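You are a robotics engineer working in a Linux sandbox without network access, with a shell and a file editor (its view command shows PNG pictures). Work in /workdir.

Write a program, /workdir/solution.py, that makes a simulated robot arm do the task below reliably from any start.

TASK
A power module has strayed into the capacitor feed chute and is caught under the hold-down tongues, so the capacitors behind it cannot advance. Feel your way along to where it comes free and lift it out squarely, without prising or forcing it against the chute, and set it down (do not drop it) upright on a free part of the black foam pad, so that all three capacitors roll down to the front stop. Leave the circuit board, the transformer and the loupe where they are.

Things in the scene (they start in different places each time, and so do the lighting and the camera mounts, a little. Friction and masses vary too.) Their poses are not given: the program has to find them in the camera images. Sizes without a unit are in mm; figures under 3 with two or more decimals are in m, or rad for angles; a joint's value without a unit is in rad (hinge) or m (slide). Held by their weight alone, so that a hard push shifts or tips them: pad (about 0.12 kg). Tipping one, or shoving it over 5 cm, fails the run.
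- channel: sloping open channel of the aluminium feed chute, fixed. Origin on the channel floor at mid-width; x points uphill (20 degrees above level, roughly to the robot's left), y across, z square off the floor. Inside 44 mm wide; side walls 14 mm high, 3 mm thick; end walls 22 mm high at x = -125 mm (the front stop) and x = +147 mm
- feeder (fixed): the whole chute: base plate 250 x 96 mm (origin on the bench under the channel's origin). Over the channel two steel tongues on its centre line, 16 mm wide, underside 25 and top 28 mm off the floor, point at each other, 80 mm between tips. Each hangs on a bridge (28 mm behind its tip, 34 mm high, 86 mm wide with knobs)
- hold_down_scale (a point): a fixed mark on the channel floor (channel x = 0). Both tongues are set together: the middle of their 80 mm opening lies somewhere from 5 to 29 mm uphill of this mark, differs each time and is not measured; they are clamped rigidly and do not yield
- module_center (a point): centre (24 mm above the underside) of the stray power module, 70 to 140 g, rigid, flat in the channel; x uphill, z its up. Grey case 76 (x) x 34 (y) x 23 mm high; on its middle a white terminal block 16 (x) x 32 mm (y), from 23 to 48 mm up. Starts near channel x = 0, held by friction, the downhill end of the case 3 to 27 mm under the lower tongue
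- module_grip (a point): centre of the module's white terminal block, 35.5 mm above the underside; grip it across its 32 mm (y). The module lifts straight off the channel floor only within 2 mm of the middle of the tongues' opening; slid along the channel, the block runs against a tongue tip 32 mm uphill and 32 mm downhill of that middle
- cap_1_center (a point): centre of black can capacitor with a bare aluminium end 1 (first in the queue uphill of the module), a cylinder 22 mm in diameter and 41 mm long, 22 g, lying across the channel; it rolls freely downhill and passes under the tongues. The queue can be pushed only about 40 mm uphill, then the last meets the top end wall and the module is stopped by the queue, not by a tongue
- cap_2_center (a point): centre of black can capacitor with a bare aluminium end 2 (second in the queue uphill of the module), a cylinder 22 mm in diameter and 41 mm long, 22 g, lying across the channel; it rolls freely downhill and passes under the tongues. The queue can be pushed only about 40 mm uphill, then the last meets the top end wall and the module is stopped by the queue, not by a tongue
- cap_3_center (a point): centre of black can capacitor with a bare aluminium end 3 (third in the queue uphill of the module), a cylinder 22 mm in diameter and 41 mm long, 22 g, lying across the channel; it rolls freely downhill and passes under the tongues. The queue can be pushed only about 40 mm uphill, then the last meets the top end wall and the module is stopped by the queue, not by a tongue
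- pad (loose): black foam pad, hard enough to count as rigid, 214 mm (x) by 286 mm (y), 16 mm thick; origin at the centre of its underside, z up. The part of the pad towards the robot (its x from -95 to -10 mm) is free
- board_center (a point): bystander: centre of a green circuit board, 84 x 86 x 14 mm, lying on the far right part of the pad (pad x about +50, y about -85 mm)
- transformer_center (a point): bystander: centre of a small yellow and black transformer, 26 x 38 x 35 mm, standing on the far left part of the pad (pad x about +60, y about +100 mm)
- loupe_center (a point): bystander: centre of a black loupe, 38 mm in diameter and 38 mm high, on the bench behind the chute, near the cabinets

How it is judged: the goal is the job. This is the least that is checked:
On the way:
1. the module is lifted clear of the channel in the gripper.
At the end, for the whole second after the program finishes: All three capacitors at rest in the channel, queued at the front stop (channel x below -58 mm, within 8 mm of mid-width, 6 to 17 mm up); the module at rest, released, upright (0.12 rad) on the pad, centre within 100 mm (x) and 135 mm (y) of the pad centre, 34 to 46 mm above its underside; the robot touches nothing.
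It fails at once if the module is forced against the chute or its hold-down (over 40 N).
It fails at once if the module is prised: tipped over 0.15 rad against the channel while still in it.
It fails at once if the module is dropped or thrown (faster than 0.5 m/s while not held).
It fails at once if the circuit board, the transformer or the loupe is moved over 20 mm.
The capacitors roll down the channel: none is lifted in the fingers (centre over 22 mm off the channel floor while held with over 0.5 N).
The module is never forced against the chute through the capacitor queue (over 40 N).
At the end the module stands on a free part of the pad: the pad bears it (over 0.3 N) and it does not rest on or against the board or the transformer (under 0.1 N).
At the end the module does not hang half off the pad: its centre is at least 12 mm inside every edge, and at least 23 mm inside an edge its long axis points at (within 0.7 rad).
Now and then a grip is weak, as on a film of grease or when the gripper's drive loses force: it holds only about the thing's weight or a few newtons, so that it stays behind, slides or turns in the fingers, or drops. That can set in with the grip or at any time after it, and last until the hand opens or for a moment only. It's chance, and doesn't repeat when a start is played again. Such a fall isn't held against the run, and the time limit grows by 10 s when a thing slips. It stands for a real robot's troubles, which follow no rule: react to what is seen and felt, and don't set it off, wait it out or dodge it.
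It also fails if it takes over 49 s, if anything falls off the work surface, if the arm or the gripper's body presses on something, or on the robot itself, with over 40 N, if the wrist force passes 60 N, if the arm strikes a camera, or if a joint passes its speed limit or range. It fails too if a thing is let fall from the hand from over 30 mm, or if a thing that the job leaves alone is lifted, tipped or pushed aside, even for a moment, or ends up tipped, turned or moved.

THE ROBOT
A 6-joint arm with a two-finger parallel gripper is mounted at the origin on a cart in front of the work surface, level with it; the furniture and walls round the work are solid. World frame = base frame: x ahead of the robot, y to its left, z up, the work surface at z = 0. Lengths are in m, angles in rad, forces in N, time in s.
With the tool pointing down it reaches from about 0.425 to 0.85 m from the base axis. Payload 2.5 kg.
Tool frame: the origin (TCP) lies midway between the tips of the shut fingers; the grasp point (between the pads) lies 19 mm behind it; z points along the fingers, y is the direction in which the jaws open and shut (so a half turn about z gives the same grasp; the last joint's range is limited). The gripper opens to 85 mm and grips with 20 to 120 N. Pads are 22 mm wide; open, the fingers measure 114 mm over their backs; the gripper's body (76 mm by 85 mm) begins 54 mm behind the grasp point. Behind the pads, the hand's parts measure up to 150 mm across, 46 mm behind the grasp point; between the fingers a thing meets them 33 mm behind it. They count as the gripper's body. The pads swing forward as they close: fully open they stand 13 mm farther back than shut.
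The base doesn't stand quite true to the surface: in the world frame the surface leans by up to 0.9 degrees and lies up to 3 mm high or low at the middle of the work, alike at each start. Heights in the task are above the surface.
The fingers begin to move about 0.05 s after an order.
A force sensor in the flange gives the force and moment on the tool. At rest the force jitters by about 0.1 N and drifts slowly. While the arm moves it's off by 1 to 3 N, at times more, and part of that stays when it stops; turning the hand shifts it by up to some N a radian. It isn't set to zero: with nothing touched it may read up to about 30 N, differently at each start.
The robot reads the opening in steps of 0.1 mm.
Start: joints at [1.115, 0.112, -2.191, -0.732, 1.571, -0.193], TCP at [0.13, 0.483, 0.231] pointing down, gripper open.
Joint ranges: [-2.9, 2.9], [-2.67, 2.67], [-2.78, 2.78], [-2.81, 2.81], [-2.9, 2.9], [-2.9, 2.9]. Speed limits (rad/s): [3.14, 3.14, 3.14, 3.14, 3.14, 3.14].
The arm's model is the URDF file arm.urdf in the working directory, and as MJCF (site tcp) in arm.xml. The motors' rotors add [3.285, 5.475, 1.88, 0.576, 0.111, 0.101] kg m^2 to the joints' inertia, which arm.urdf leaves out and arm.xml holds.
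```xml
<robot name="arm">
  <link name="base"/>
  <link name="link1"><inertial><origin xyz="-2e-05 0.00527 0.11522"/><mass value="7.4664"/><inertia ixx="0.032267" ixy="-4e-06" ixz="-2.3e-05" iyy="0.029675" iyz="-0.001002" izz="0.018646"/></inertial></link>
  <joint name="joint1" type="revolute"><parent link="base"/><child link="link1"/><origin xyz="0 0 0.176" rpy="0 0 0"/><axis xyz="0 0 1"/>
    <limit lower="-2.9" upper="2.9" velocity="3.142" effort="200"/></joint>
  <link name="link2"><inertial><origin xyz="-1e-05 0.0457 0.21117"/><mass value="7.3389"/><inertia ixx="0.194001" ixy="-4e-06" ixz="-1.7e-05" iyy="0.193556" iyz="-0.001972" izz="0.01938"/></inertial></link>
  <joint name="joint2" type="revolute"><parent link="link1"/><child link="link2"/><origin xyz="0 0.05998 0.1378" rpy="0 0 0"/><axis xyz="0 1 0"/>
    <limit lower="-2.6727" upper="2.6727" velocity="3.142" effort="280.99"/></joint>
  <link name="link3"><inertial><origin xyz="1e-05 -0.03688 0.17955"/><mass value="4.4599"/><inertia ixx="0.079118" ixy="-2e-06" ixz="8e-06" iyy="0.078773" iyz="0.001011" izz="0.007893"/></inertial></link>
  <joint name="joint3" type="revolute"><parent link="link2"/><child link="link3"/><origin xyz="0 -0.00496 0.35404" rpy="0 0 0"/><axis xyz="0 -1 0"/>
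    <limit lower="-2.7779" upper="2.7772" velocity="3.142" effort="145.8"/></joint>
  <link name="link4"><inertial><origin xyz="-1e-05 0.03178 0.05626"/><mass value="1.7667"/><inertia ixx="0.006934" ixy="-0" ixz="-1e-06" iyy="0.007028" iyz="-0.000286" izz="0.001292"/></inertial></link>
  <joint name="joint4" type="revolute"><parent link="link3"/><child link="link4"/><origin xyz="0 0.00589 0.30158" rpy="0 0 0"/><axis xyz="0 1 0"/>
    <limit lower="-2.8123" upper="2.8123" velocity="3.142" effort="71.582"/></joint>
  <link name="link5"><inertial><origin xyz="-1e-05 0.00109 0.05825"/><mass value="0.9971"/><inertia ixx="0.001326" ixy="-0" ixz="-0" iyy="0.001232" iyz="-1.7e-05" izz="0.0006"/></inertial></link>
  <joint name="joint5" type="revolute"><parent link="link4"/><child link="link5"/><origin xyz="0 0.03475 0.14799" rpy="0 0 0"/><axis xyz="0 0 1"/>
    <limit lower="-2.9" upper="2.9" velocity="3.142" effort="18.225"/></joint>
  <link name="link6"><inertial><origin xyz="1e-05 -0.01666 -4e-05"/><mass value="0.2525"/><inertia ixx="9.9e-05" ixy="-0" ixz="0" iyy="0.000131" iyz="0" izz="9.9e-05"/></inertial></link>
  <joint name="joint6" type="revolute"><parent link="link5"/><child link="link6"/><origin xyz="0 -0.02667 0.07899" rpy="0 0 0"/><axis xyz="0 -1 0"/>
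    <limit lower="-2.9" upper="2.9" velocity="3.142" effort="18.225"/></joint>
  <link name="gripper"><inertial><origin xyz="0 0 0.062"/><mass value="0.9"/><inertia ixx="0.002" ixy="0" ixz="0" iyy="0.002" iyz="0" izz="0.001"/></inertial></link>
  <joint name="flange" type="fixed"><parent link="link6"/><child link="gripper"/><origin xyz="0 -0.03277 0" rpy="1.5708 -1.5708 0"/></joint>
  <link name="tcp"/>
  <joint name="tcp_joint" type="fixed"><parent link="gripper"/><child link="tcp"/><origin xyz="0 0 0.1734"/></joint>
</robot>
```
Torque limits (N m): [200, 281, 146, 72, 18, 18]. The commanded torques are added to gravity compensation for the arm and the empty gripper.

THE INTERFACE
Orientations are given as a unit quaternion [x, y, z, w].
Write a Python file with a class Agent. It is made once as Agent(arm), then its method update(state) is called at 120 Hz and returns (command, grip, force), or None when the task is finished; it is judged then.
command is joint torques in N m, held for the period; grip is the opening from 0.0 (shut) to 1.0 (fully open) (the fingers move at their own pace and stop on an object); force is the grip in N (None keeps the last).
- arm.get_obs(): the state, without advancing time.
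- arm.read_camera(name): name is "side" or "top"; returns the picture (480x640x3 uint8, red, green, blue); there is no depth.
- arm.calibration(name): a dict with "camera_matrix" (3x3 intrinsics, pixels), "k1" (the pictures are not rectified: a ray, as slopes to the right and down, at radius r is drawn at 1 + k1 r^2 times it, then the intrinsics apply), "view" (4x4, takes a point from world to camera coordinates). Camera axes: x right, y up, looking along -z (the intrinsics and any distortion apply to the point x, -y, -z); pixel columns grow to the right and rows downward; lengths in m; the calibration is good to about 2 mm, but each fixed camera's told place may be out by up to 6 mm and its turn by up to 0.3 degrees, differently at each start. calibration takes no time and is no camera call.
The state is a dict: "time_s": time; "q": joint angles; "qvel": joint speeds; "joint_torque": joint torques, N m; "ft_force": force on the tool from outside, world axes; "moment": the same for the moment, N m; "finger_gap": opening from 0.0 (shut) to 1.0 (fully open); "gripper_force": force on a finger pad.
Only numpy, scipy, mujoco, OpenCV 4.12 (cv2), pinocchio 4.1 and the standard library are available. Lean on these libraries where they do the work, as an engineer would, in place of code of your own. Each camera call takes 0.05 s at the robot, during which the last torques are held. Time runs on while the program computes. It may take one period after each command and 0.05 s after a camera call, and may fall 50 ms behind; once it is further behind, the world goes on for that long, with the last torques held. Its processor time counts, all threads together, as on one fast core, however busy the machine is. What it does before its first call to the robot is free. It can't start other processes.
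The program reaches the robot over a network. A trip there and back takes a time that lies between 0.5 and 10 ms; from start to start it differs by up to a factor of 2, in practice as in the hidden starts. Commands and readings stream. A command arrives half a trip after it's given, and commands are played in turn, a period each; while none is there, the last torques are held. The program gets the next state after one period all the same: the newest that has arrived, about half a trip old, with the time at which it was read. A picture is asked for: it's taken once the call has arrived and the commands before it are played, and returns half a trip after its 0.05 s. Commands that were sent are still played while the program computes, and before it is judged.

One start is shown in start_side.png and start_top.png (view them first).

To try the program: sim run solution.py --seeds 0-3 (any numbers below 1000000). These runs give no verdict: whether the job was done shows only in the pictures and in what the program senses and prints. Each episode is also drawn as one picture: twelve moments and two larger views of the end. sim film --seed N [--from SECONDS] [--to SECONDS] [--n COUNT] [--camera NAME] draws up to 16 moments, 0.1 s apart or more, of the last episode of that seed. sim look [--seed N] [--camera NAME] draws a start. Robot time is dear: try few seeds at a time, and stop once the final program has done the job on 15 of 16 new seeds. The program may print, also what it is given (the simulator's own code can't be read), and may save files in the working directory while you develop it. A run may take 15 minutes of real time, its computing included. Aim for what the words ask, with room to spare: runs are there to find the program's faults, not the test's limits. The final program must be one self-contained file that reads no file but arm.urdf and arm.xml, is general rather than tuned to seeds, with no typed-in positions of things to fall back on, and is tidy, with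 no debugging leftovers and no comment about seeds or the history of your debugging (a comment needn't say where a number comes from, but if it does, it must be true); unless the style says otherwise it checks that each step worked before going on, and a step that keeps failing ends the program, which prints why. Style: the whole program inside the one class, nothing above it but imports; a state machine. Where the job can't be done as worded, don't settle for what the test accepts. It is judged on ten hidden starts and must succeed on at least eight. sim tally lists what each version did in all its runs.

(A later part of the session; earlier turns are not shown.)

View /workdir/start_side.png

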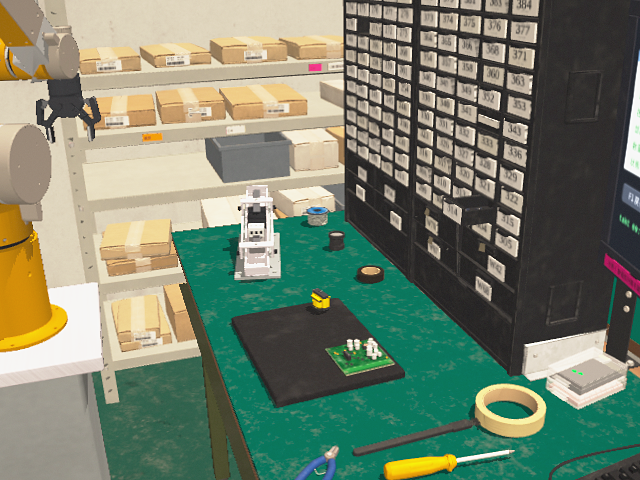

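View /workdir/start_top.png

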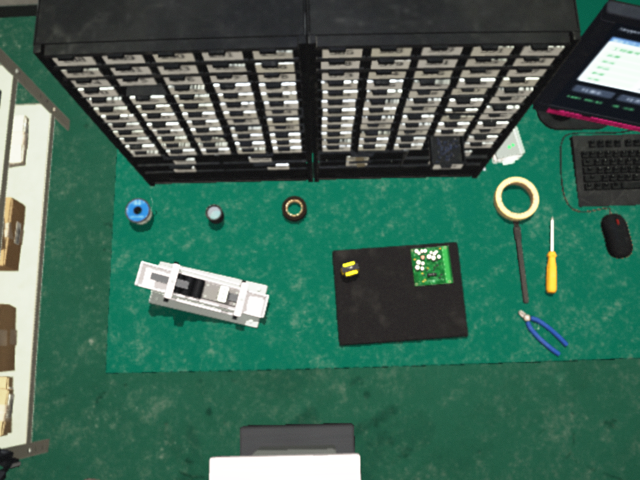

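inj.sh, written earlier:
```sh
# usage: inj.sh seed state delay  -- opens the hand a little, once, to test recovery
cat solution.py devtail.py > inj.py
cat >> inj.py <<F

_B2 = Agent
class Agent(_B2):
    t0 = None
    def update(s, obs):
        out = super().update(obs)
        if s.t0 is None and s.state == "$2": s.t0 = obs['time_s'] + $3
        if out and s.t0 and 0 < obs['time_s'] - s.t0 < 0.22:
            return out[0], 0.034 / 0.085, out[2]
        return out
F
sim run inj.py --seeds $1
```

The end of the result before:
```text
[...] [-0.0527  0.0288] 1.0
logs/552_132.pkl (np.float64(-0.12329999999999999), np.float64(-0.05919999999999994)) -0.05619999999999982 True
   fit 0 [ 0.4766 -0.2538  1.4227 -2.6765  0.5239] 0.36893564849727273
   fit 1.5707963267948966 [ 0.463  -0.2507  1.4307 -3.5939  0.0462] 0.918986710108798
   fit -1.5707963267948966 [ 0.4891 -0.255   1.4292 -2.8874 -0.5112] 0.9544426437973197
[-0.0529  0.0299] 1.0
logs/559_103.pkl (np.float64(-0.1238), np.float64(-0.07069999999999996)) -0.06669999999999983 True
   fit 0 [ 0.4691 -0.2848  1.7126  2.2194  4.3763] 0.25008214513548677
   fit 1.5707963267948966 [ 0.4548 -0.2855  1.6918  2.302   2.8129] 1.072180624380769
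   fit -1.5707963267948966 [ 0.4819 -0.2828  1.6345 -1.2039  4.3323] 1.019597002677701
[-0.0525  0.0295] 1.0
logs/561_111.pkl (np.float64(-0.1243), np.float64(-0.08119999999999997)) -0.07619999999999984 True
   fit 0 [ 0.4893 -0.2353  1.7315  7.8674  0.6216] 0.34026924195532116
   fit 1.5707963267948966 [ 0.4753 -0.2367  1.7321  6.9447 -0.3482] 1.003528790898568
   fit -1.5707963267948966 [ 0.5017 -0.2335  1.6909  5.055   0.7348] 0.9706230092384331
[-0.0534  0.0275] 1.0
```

```bash
cd /workdir; sed -i 's/turn\[2\]) > 2.6/turn[2]) > 2.8/' solution.py; rm -rf old; mv logs old; mkdir logs; (sh inj.sh 12 lift 0.55; sh inj.sh 13 lift 0.42; sh inj.sh 14 carry 0.2; sh inj.sh 15 carry 0.45) | grep -v "fit -\?1.57"; python chv.py $(ls -tr logs/*)
```

View /tmp/B.png

```text
seed 12: ran (28.97 s)
  peaks (forces smoothed over 0.04 s; joint_speed as a share of its limit): {'wrist_N': 11.21, 'joint_speed': 0.39}
  printed:
    [0.00] look
    [0.11] survey
    [8.75] grip
    [10.88] find_stop
    [12.12] centre
    [13.22] lift
    The grip sags in state 'lift': gripping harder.
    [14.08] carry
    Setback in state 'carry': the module has slipped out of the fingers.
    [14.12] halt
    [14.28] inspect
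    [16.73] pick_off
    [21.51] carry
    [23.03] set_down
    [23.93] inspect
       fit 0 [ 0.4636 -0.2758  1.4026  3.7071  0.9098] 0.3610986043046035
    The module stands on the pad and the capacitors are at the front stop.
    [27.48] done
    logs/510_179.pkl [-1.9718 -4.2292  4.8008] mid 26.3 stop err -0.0 [-0.0526  0.0154]
seed 12 drawn, picture: /workdir/pics/film_24_12.png
1 run
seed 13: ran (31.94 s)
  peaks (forces smoothed over 0.04 s; joint_speed as a share of its limit): {'wrist_N': 6.84, 'joint_speed': 0.39}
  printed:
    [0.00] look
    [0.11] survey
    [9.18] grip
    [11.32] find_stop
    [12.56] centre
    [13.66] lift
    The grip sags in state 'lift': gripping harder.
    Setback in state 'lift': the module has slipped out of the fingers.
    [14.43] halt
    [14.58] inspect
    [17.11] grip
    [20.35] find_stop
    [21.62] centre
    [22.72] lift
    [23.57] carry
    [25.02] set_down
    [26.98] inspect
       fit 0 [ 0.454  -0.2148  1.371   4.147   1.9903] 0.2551558668869837
    Gave up in state 'inspect': the module is on the pad, but the capacitors have not all rolled down.
    logs/557_168.pkl [-5.7537 -3.4194  4.0323] mid 27.3 stop err -0.3 [-0.052   0.0272]
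seed 13 drawn, picture: /workdir/pics/film_25_13.png
1 run
seed 14: ran (19.37 s)
  peaks (forces smoothed over 0.04 s; joint_speed as a share of its limit): {'wrist_N': 6.82, 'joint_speed': 0.56}
  printed:
    [0.00] look
    [0.11] survey
    [9.00] grip
    [11.17] find_stop
    [12.31] centre
    [13.41] lift
    [14.27] carry
    The grip sags in state 'carry': gripping harder.
    Setback in state 'carry': the module has slipped out of the fingers.
    [14.82] halt
    [14.97] inspect
       fit 0 [0.4565 0.0166 2.0125 1.8157 0.7557] 1.1658477948852033
    Gave up in state 'inspect': the module has fallen over.
    logs/548_123.pkl [ 1.6019 -7.9319  4.2148] mid 16.8 stop err -0.3 [-0.0652  0.2908]
seed 14 drawn, picture: /workdir/pics/film_26_14.png
1 run
seed 15: ran (19.77 s)
  peaks (forces smoothed over 0.04 s; joint_speed as a share of its limit): {'wrist_N': 7.3, 'joint_speed': 0.39}
  printed:
    [0.00] look
    [0.11] survey
    [8.79] grip
    [10.96] find_stop
    [12.23] centre
    [13.33] lift
    [14.20] carry
    The grip sags in state 'carry': gripping harder.
    Setback in state 'carry': the module has slipped out of the fingers.
    [15.01] halt
    [15.16] inspect
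       fit 0 [ 0.4851 -0.059   0.7363  0.1146  2.6978] 1.215318802481533
    Gave up in state 'inspect': the module has fallen over.
    logs/539_166.pkl [ 0.3299 -4.8     4.1321] mid 16.3 stop err -0.2 [-0.0474  0.232 ]
seed 15 drawn, picture: /workdir/pics/film_27_15.png
1 run
```

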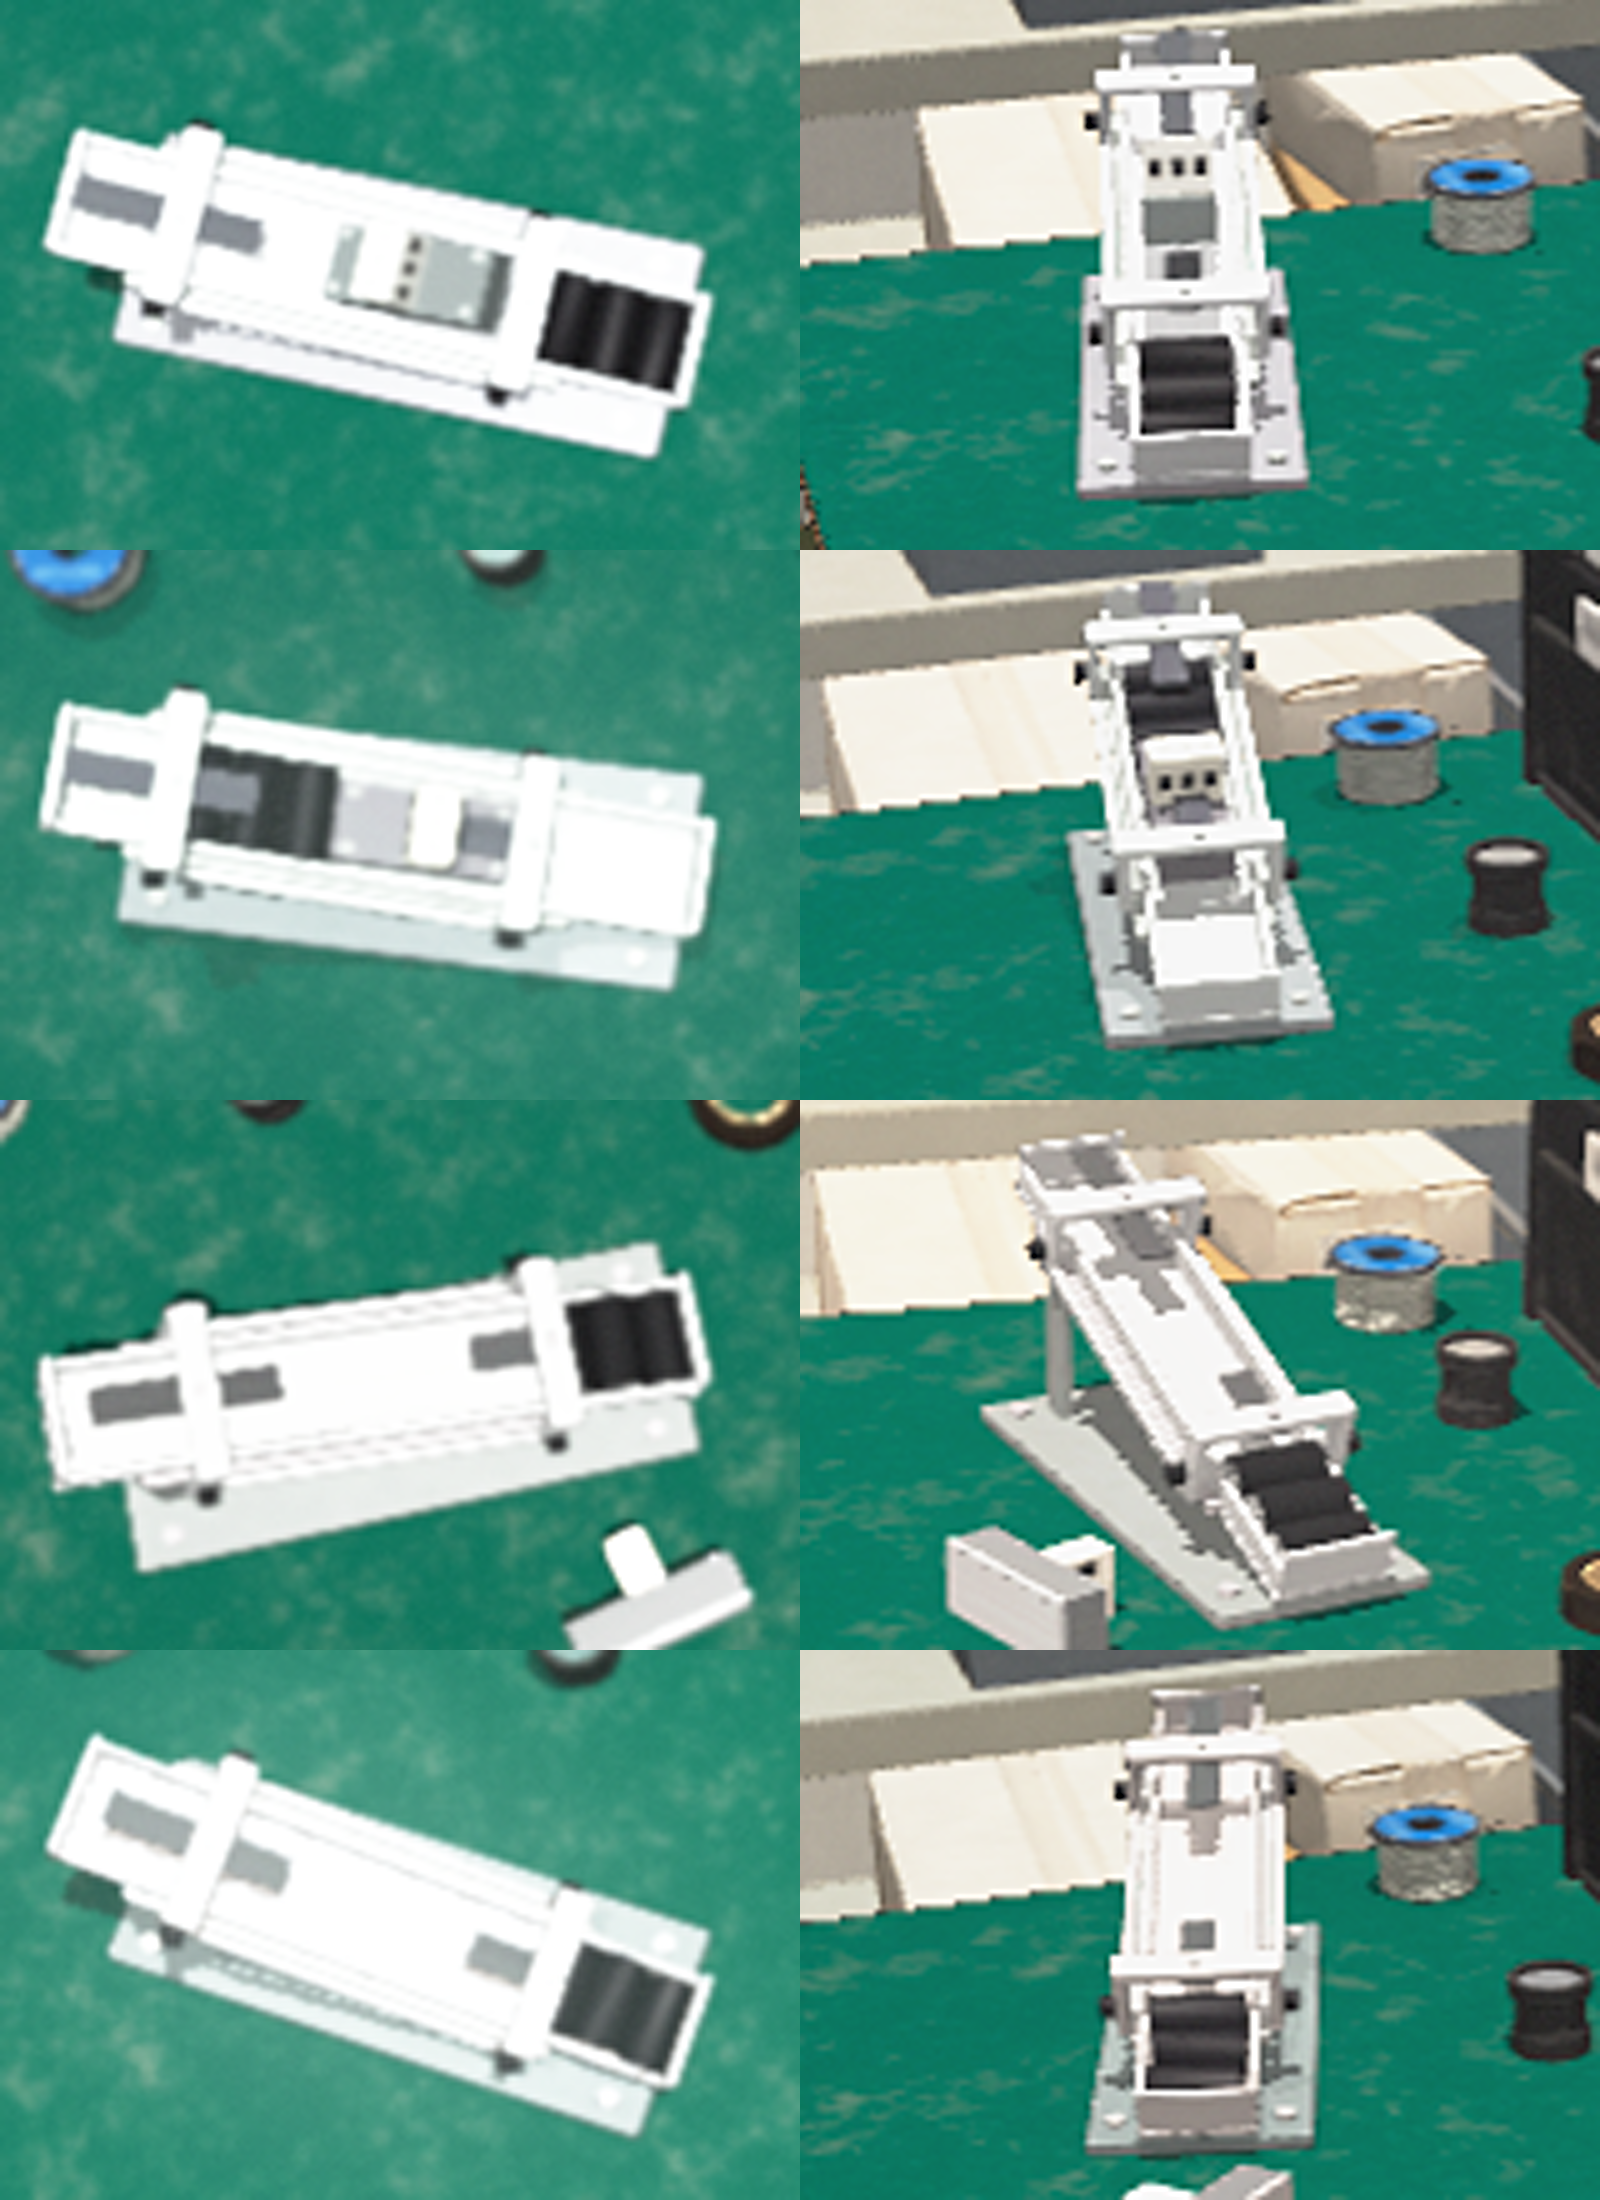

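```bash
cd /workdir; sed -i 's/for p in P\[2:4\]/for p in (P[-2:] if "557" in f else P[2:4])/' chv.py; python chv.py logs/557_168.pkl; python tm.py logs/557_168.pkl logs/548_123.pkl logs/539_166.pkl; python plot.py logs/510_179.pkl 19 25
```

View /tmp/B.png

View /tmp/P.png

```text
logs/557_168.pkl (np.float64(-0.1248), np.float64(-0.08069999999999997)) -0.05469999999999982 False
   fit 0 [ 0.454  -0.2148  1.3718  4.1362  1.9913] 0.25987739837094315
   fit 1.5707963267948966 [ 0.4405 -0.211   1.3388  3.3758  1.6308] 0.9046593256695347
   fit -1.5707963267948966 [ 0.4668 -0.2169  1.3781  3.9242  1.6555] 0.9527246042811209
[-0.052   0.0272] 1.0
logs/548_123.pkl (np.float64(-0.1243), np.float64(-0.07069999999999996)) -0.06519999999999983 True
   fit 0 [0.4565 0.0166 2.0155 1.8069 0.6263] 1.1703922561204625
   fit 1.5707963267948966 [ 0.4411  0.0092  2.0224  0.7029 -0.5138] 0.28143605642267516
   fit -1.5707963267948966 [0.4632 0.0201 2.0332 0.1777 0.9147] 1.4175034333930525
[-0.0651  0.2909] 2.220446049250313e-16
logs/539_166.pkl (np.float64(-0.1253), np.float64(-0.06969999999999996)) -0.06569999999999983 True
   fit 0 [ 0.4851 -0.059   0.7362  0.0467  2.7827] 1.2240559730398062
   fit 1.5707963267948966 [ 0.4644 -0.0367  0.7234 -8.0243 -0.0411] 1.9733188311612717
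   fit -1.5707963267948966 [ 0.4954 -0.0716  0.7282  0.9107  0.6823] 0.2932146921291214
[-0.0474  0.232 ] 1.6653345369377348e-16
```

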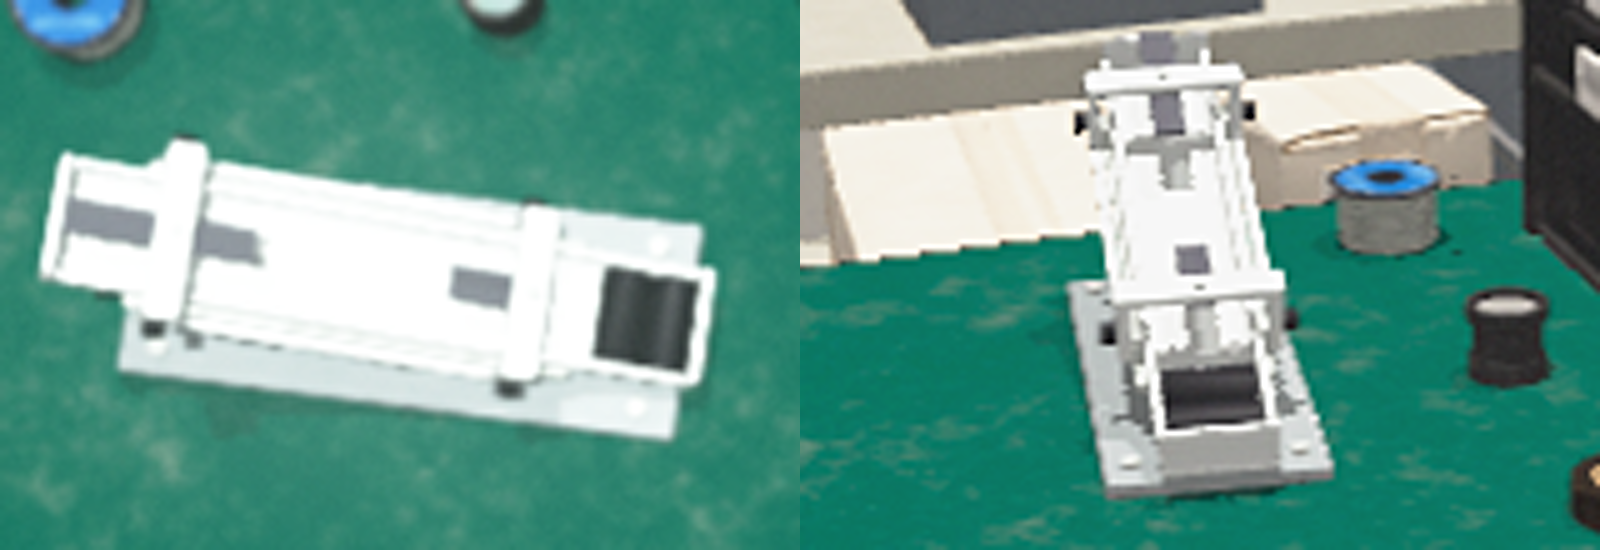

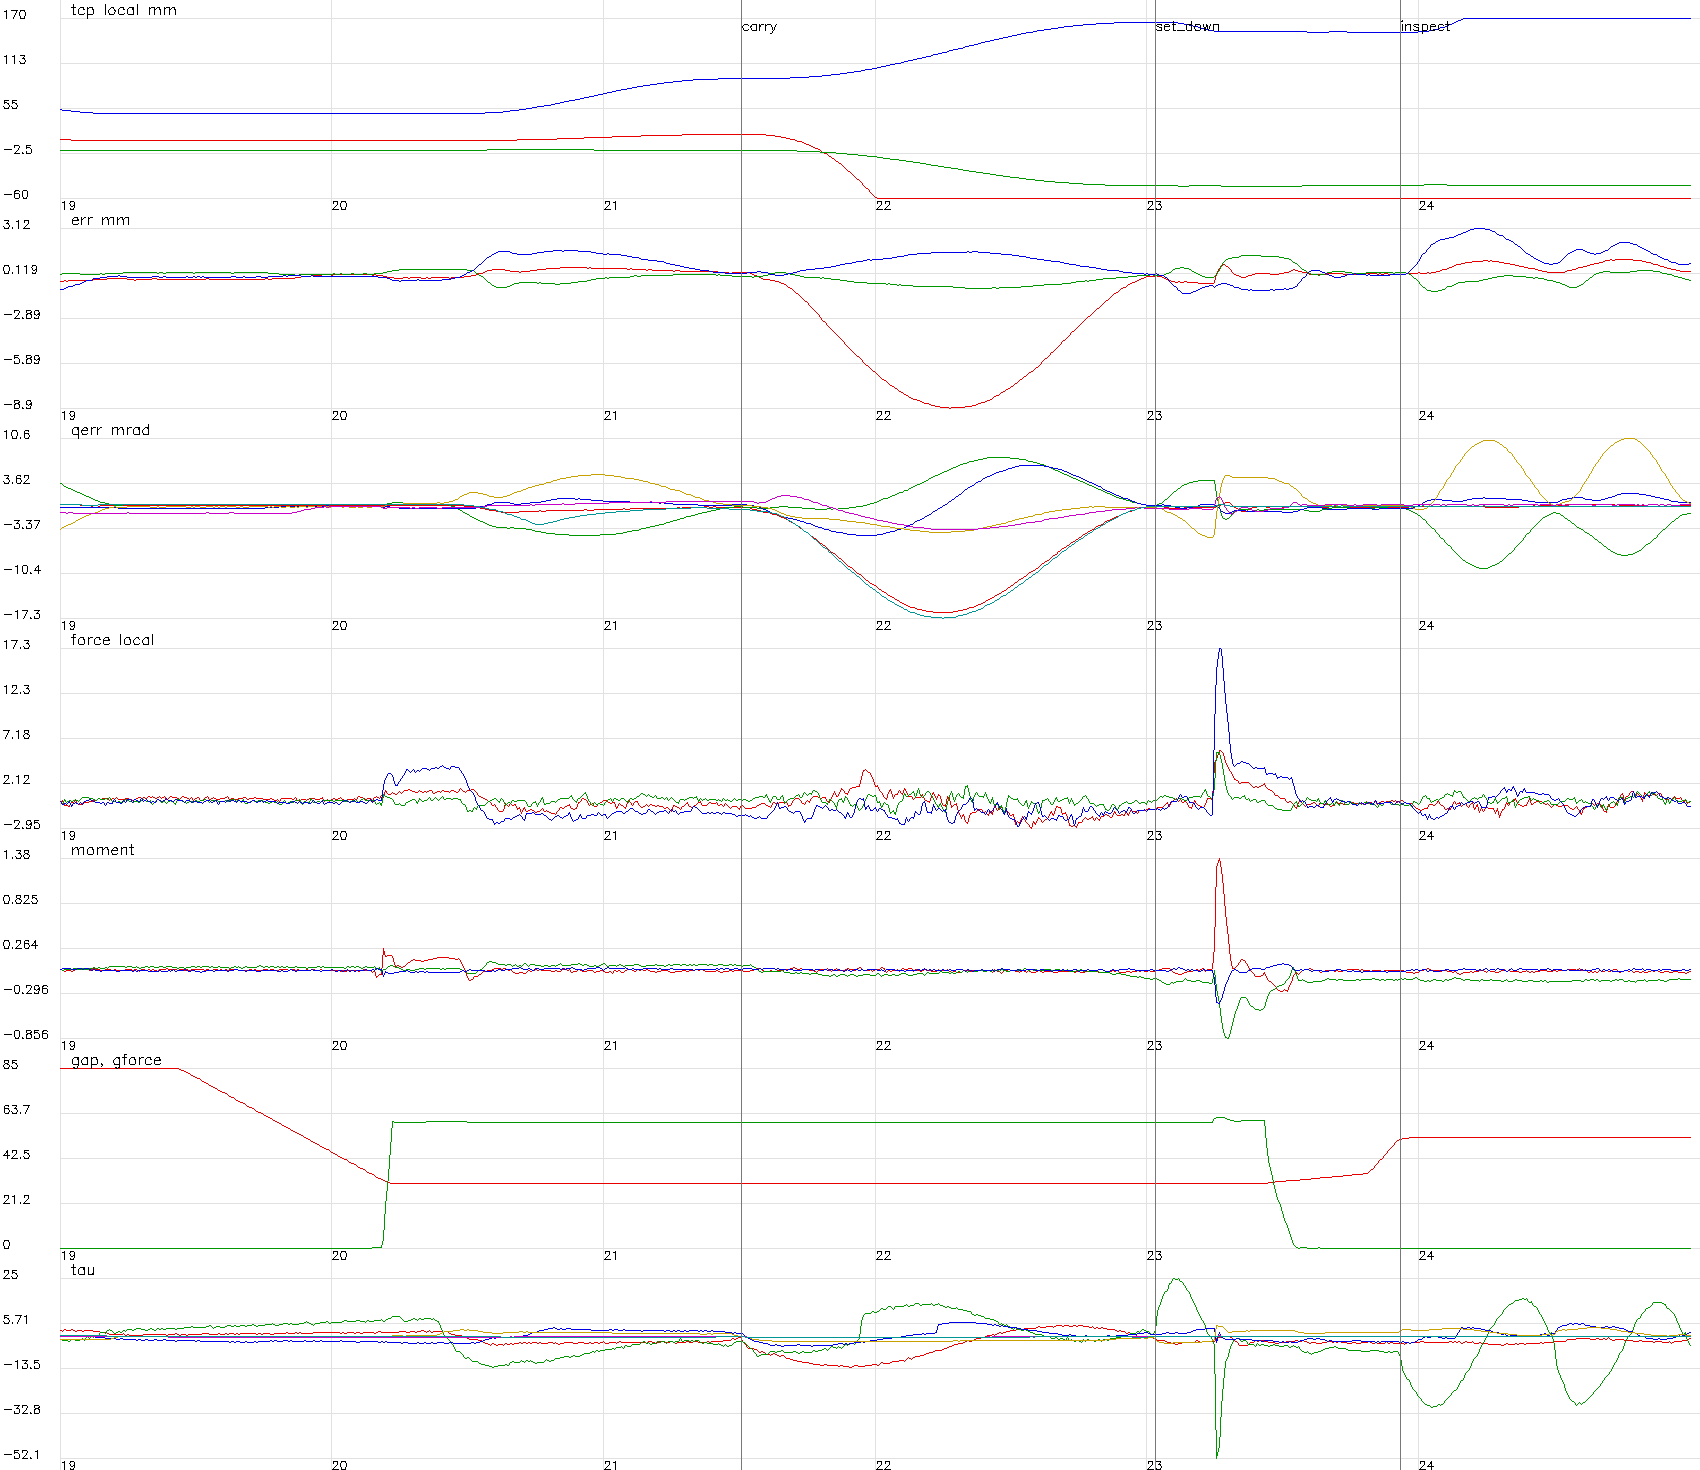

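```bash
cd /workdir; sim film --seed 13 --from 13.9 --to 14.8 --n 9; python - <<'E'
from plot import *
D,L,G=load('logs/557_168.pkl');P=D['pics']
cv2.imwrite('/tmp/A.png',np.vstack([np.hstack([P[i][2][...,::-1],P[i+1][2][...,::-1]]) for i in (0,2,4)]))
cv2.imwrite('/tmp/B.png',np.hstack([cv2.resize(P[i+1][2][170:290,210:310,::-1],None,fx=6,fy=6,interpolation=cv2.INTER_CUBIC) for i in (0,2,4)]))
E
python plot.py logs/557_168.pkl 13 25
```

View /tmp/A.png

View /tmp/B.png

```text
picture: /workdir/pics/part_1_13.png
```

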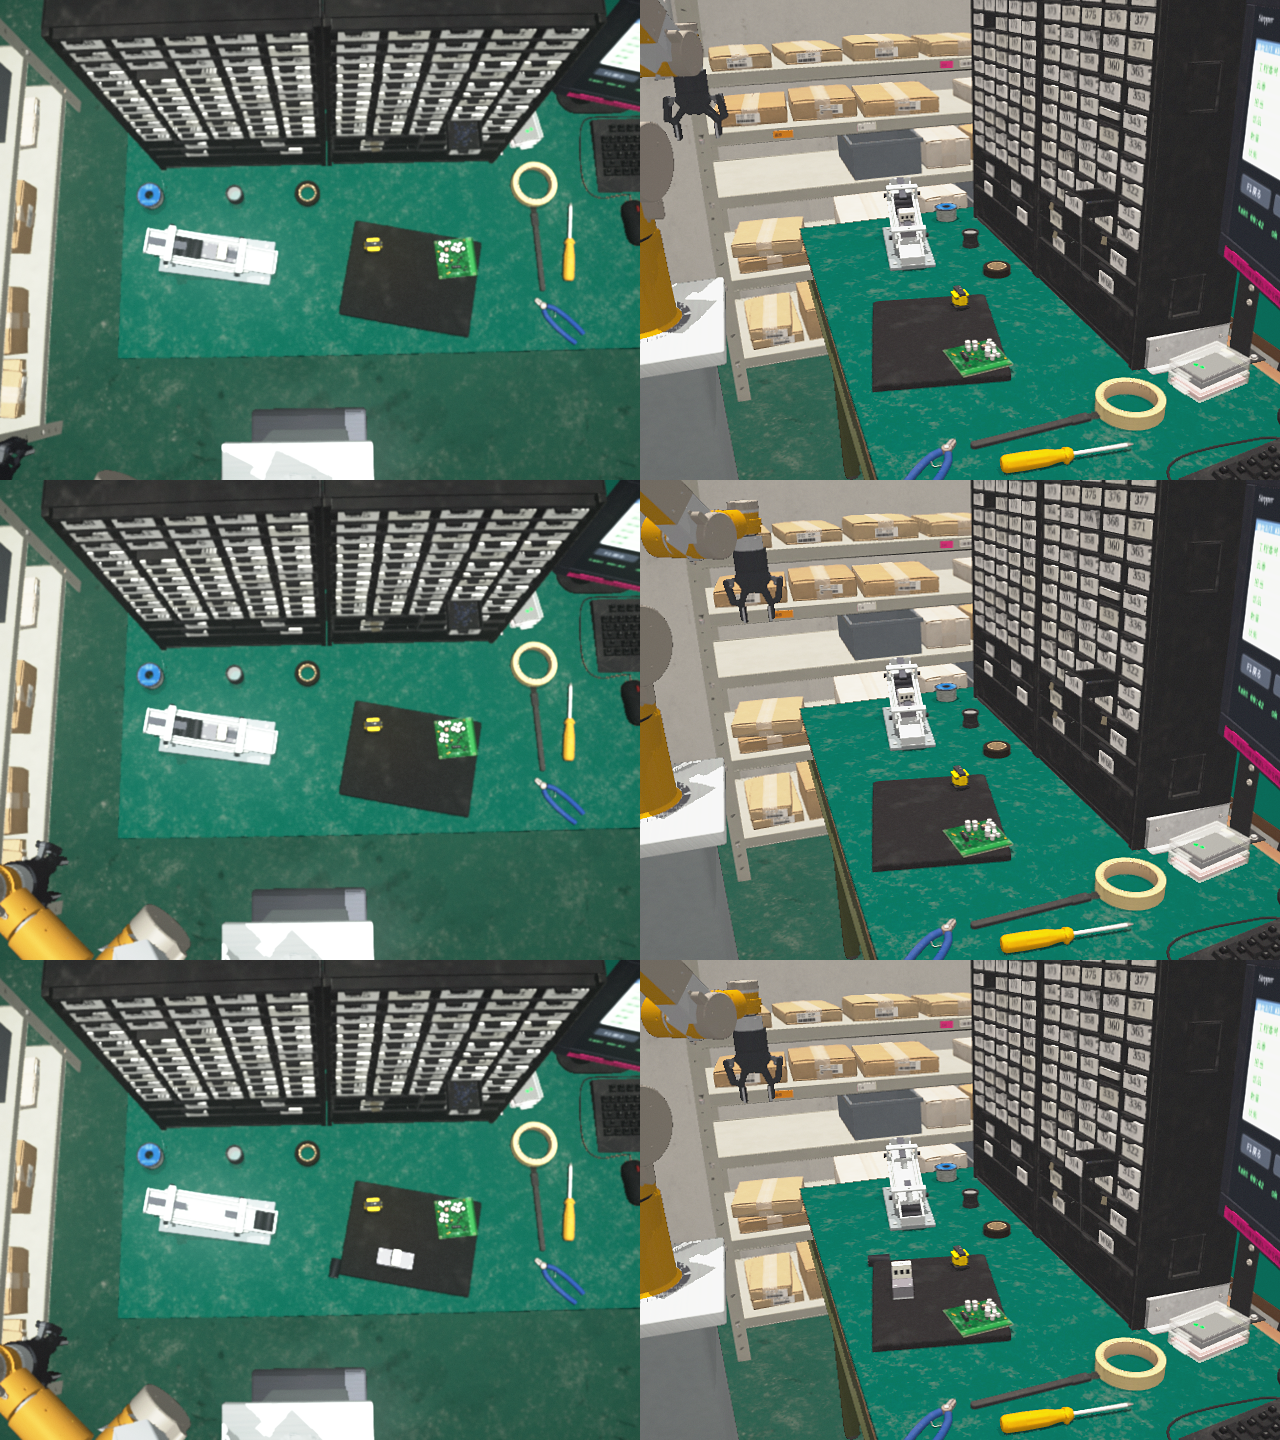

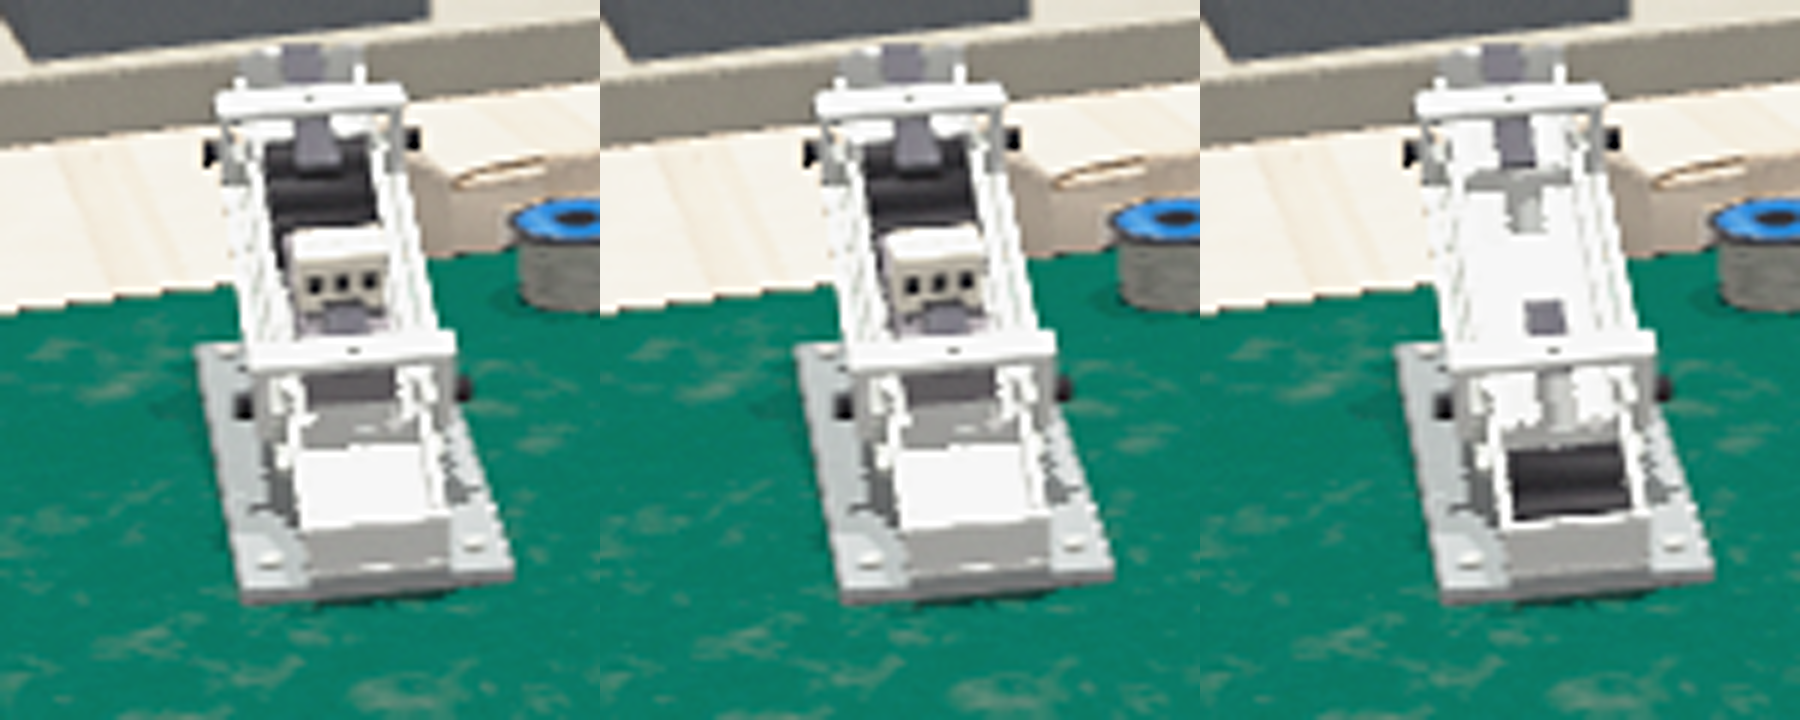

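```bash
cd /workdir; sim film --seed 13 --from 23.2 --to 24.3 --n 12 --camera side; python - <<'E'
from plot import *
D,L,G=load('old/510_179.pkl');P=D['pics']
cv2.imwrite('/tmp/B.png',P[2][2][...,::-1])
E
ls -t pics | head -2
```

View /workdir/pics/part_2_13.png

View /tmp/B.png

```text
picture: /workdir/pics/part_2_13.png
part_2_13.png
part_1_13.png
```

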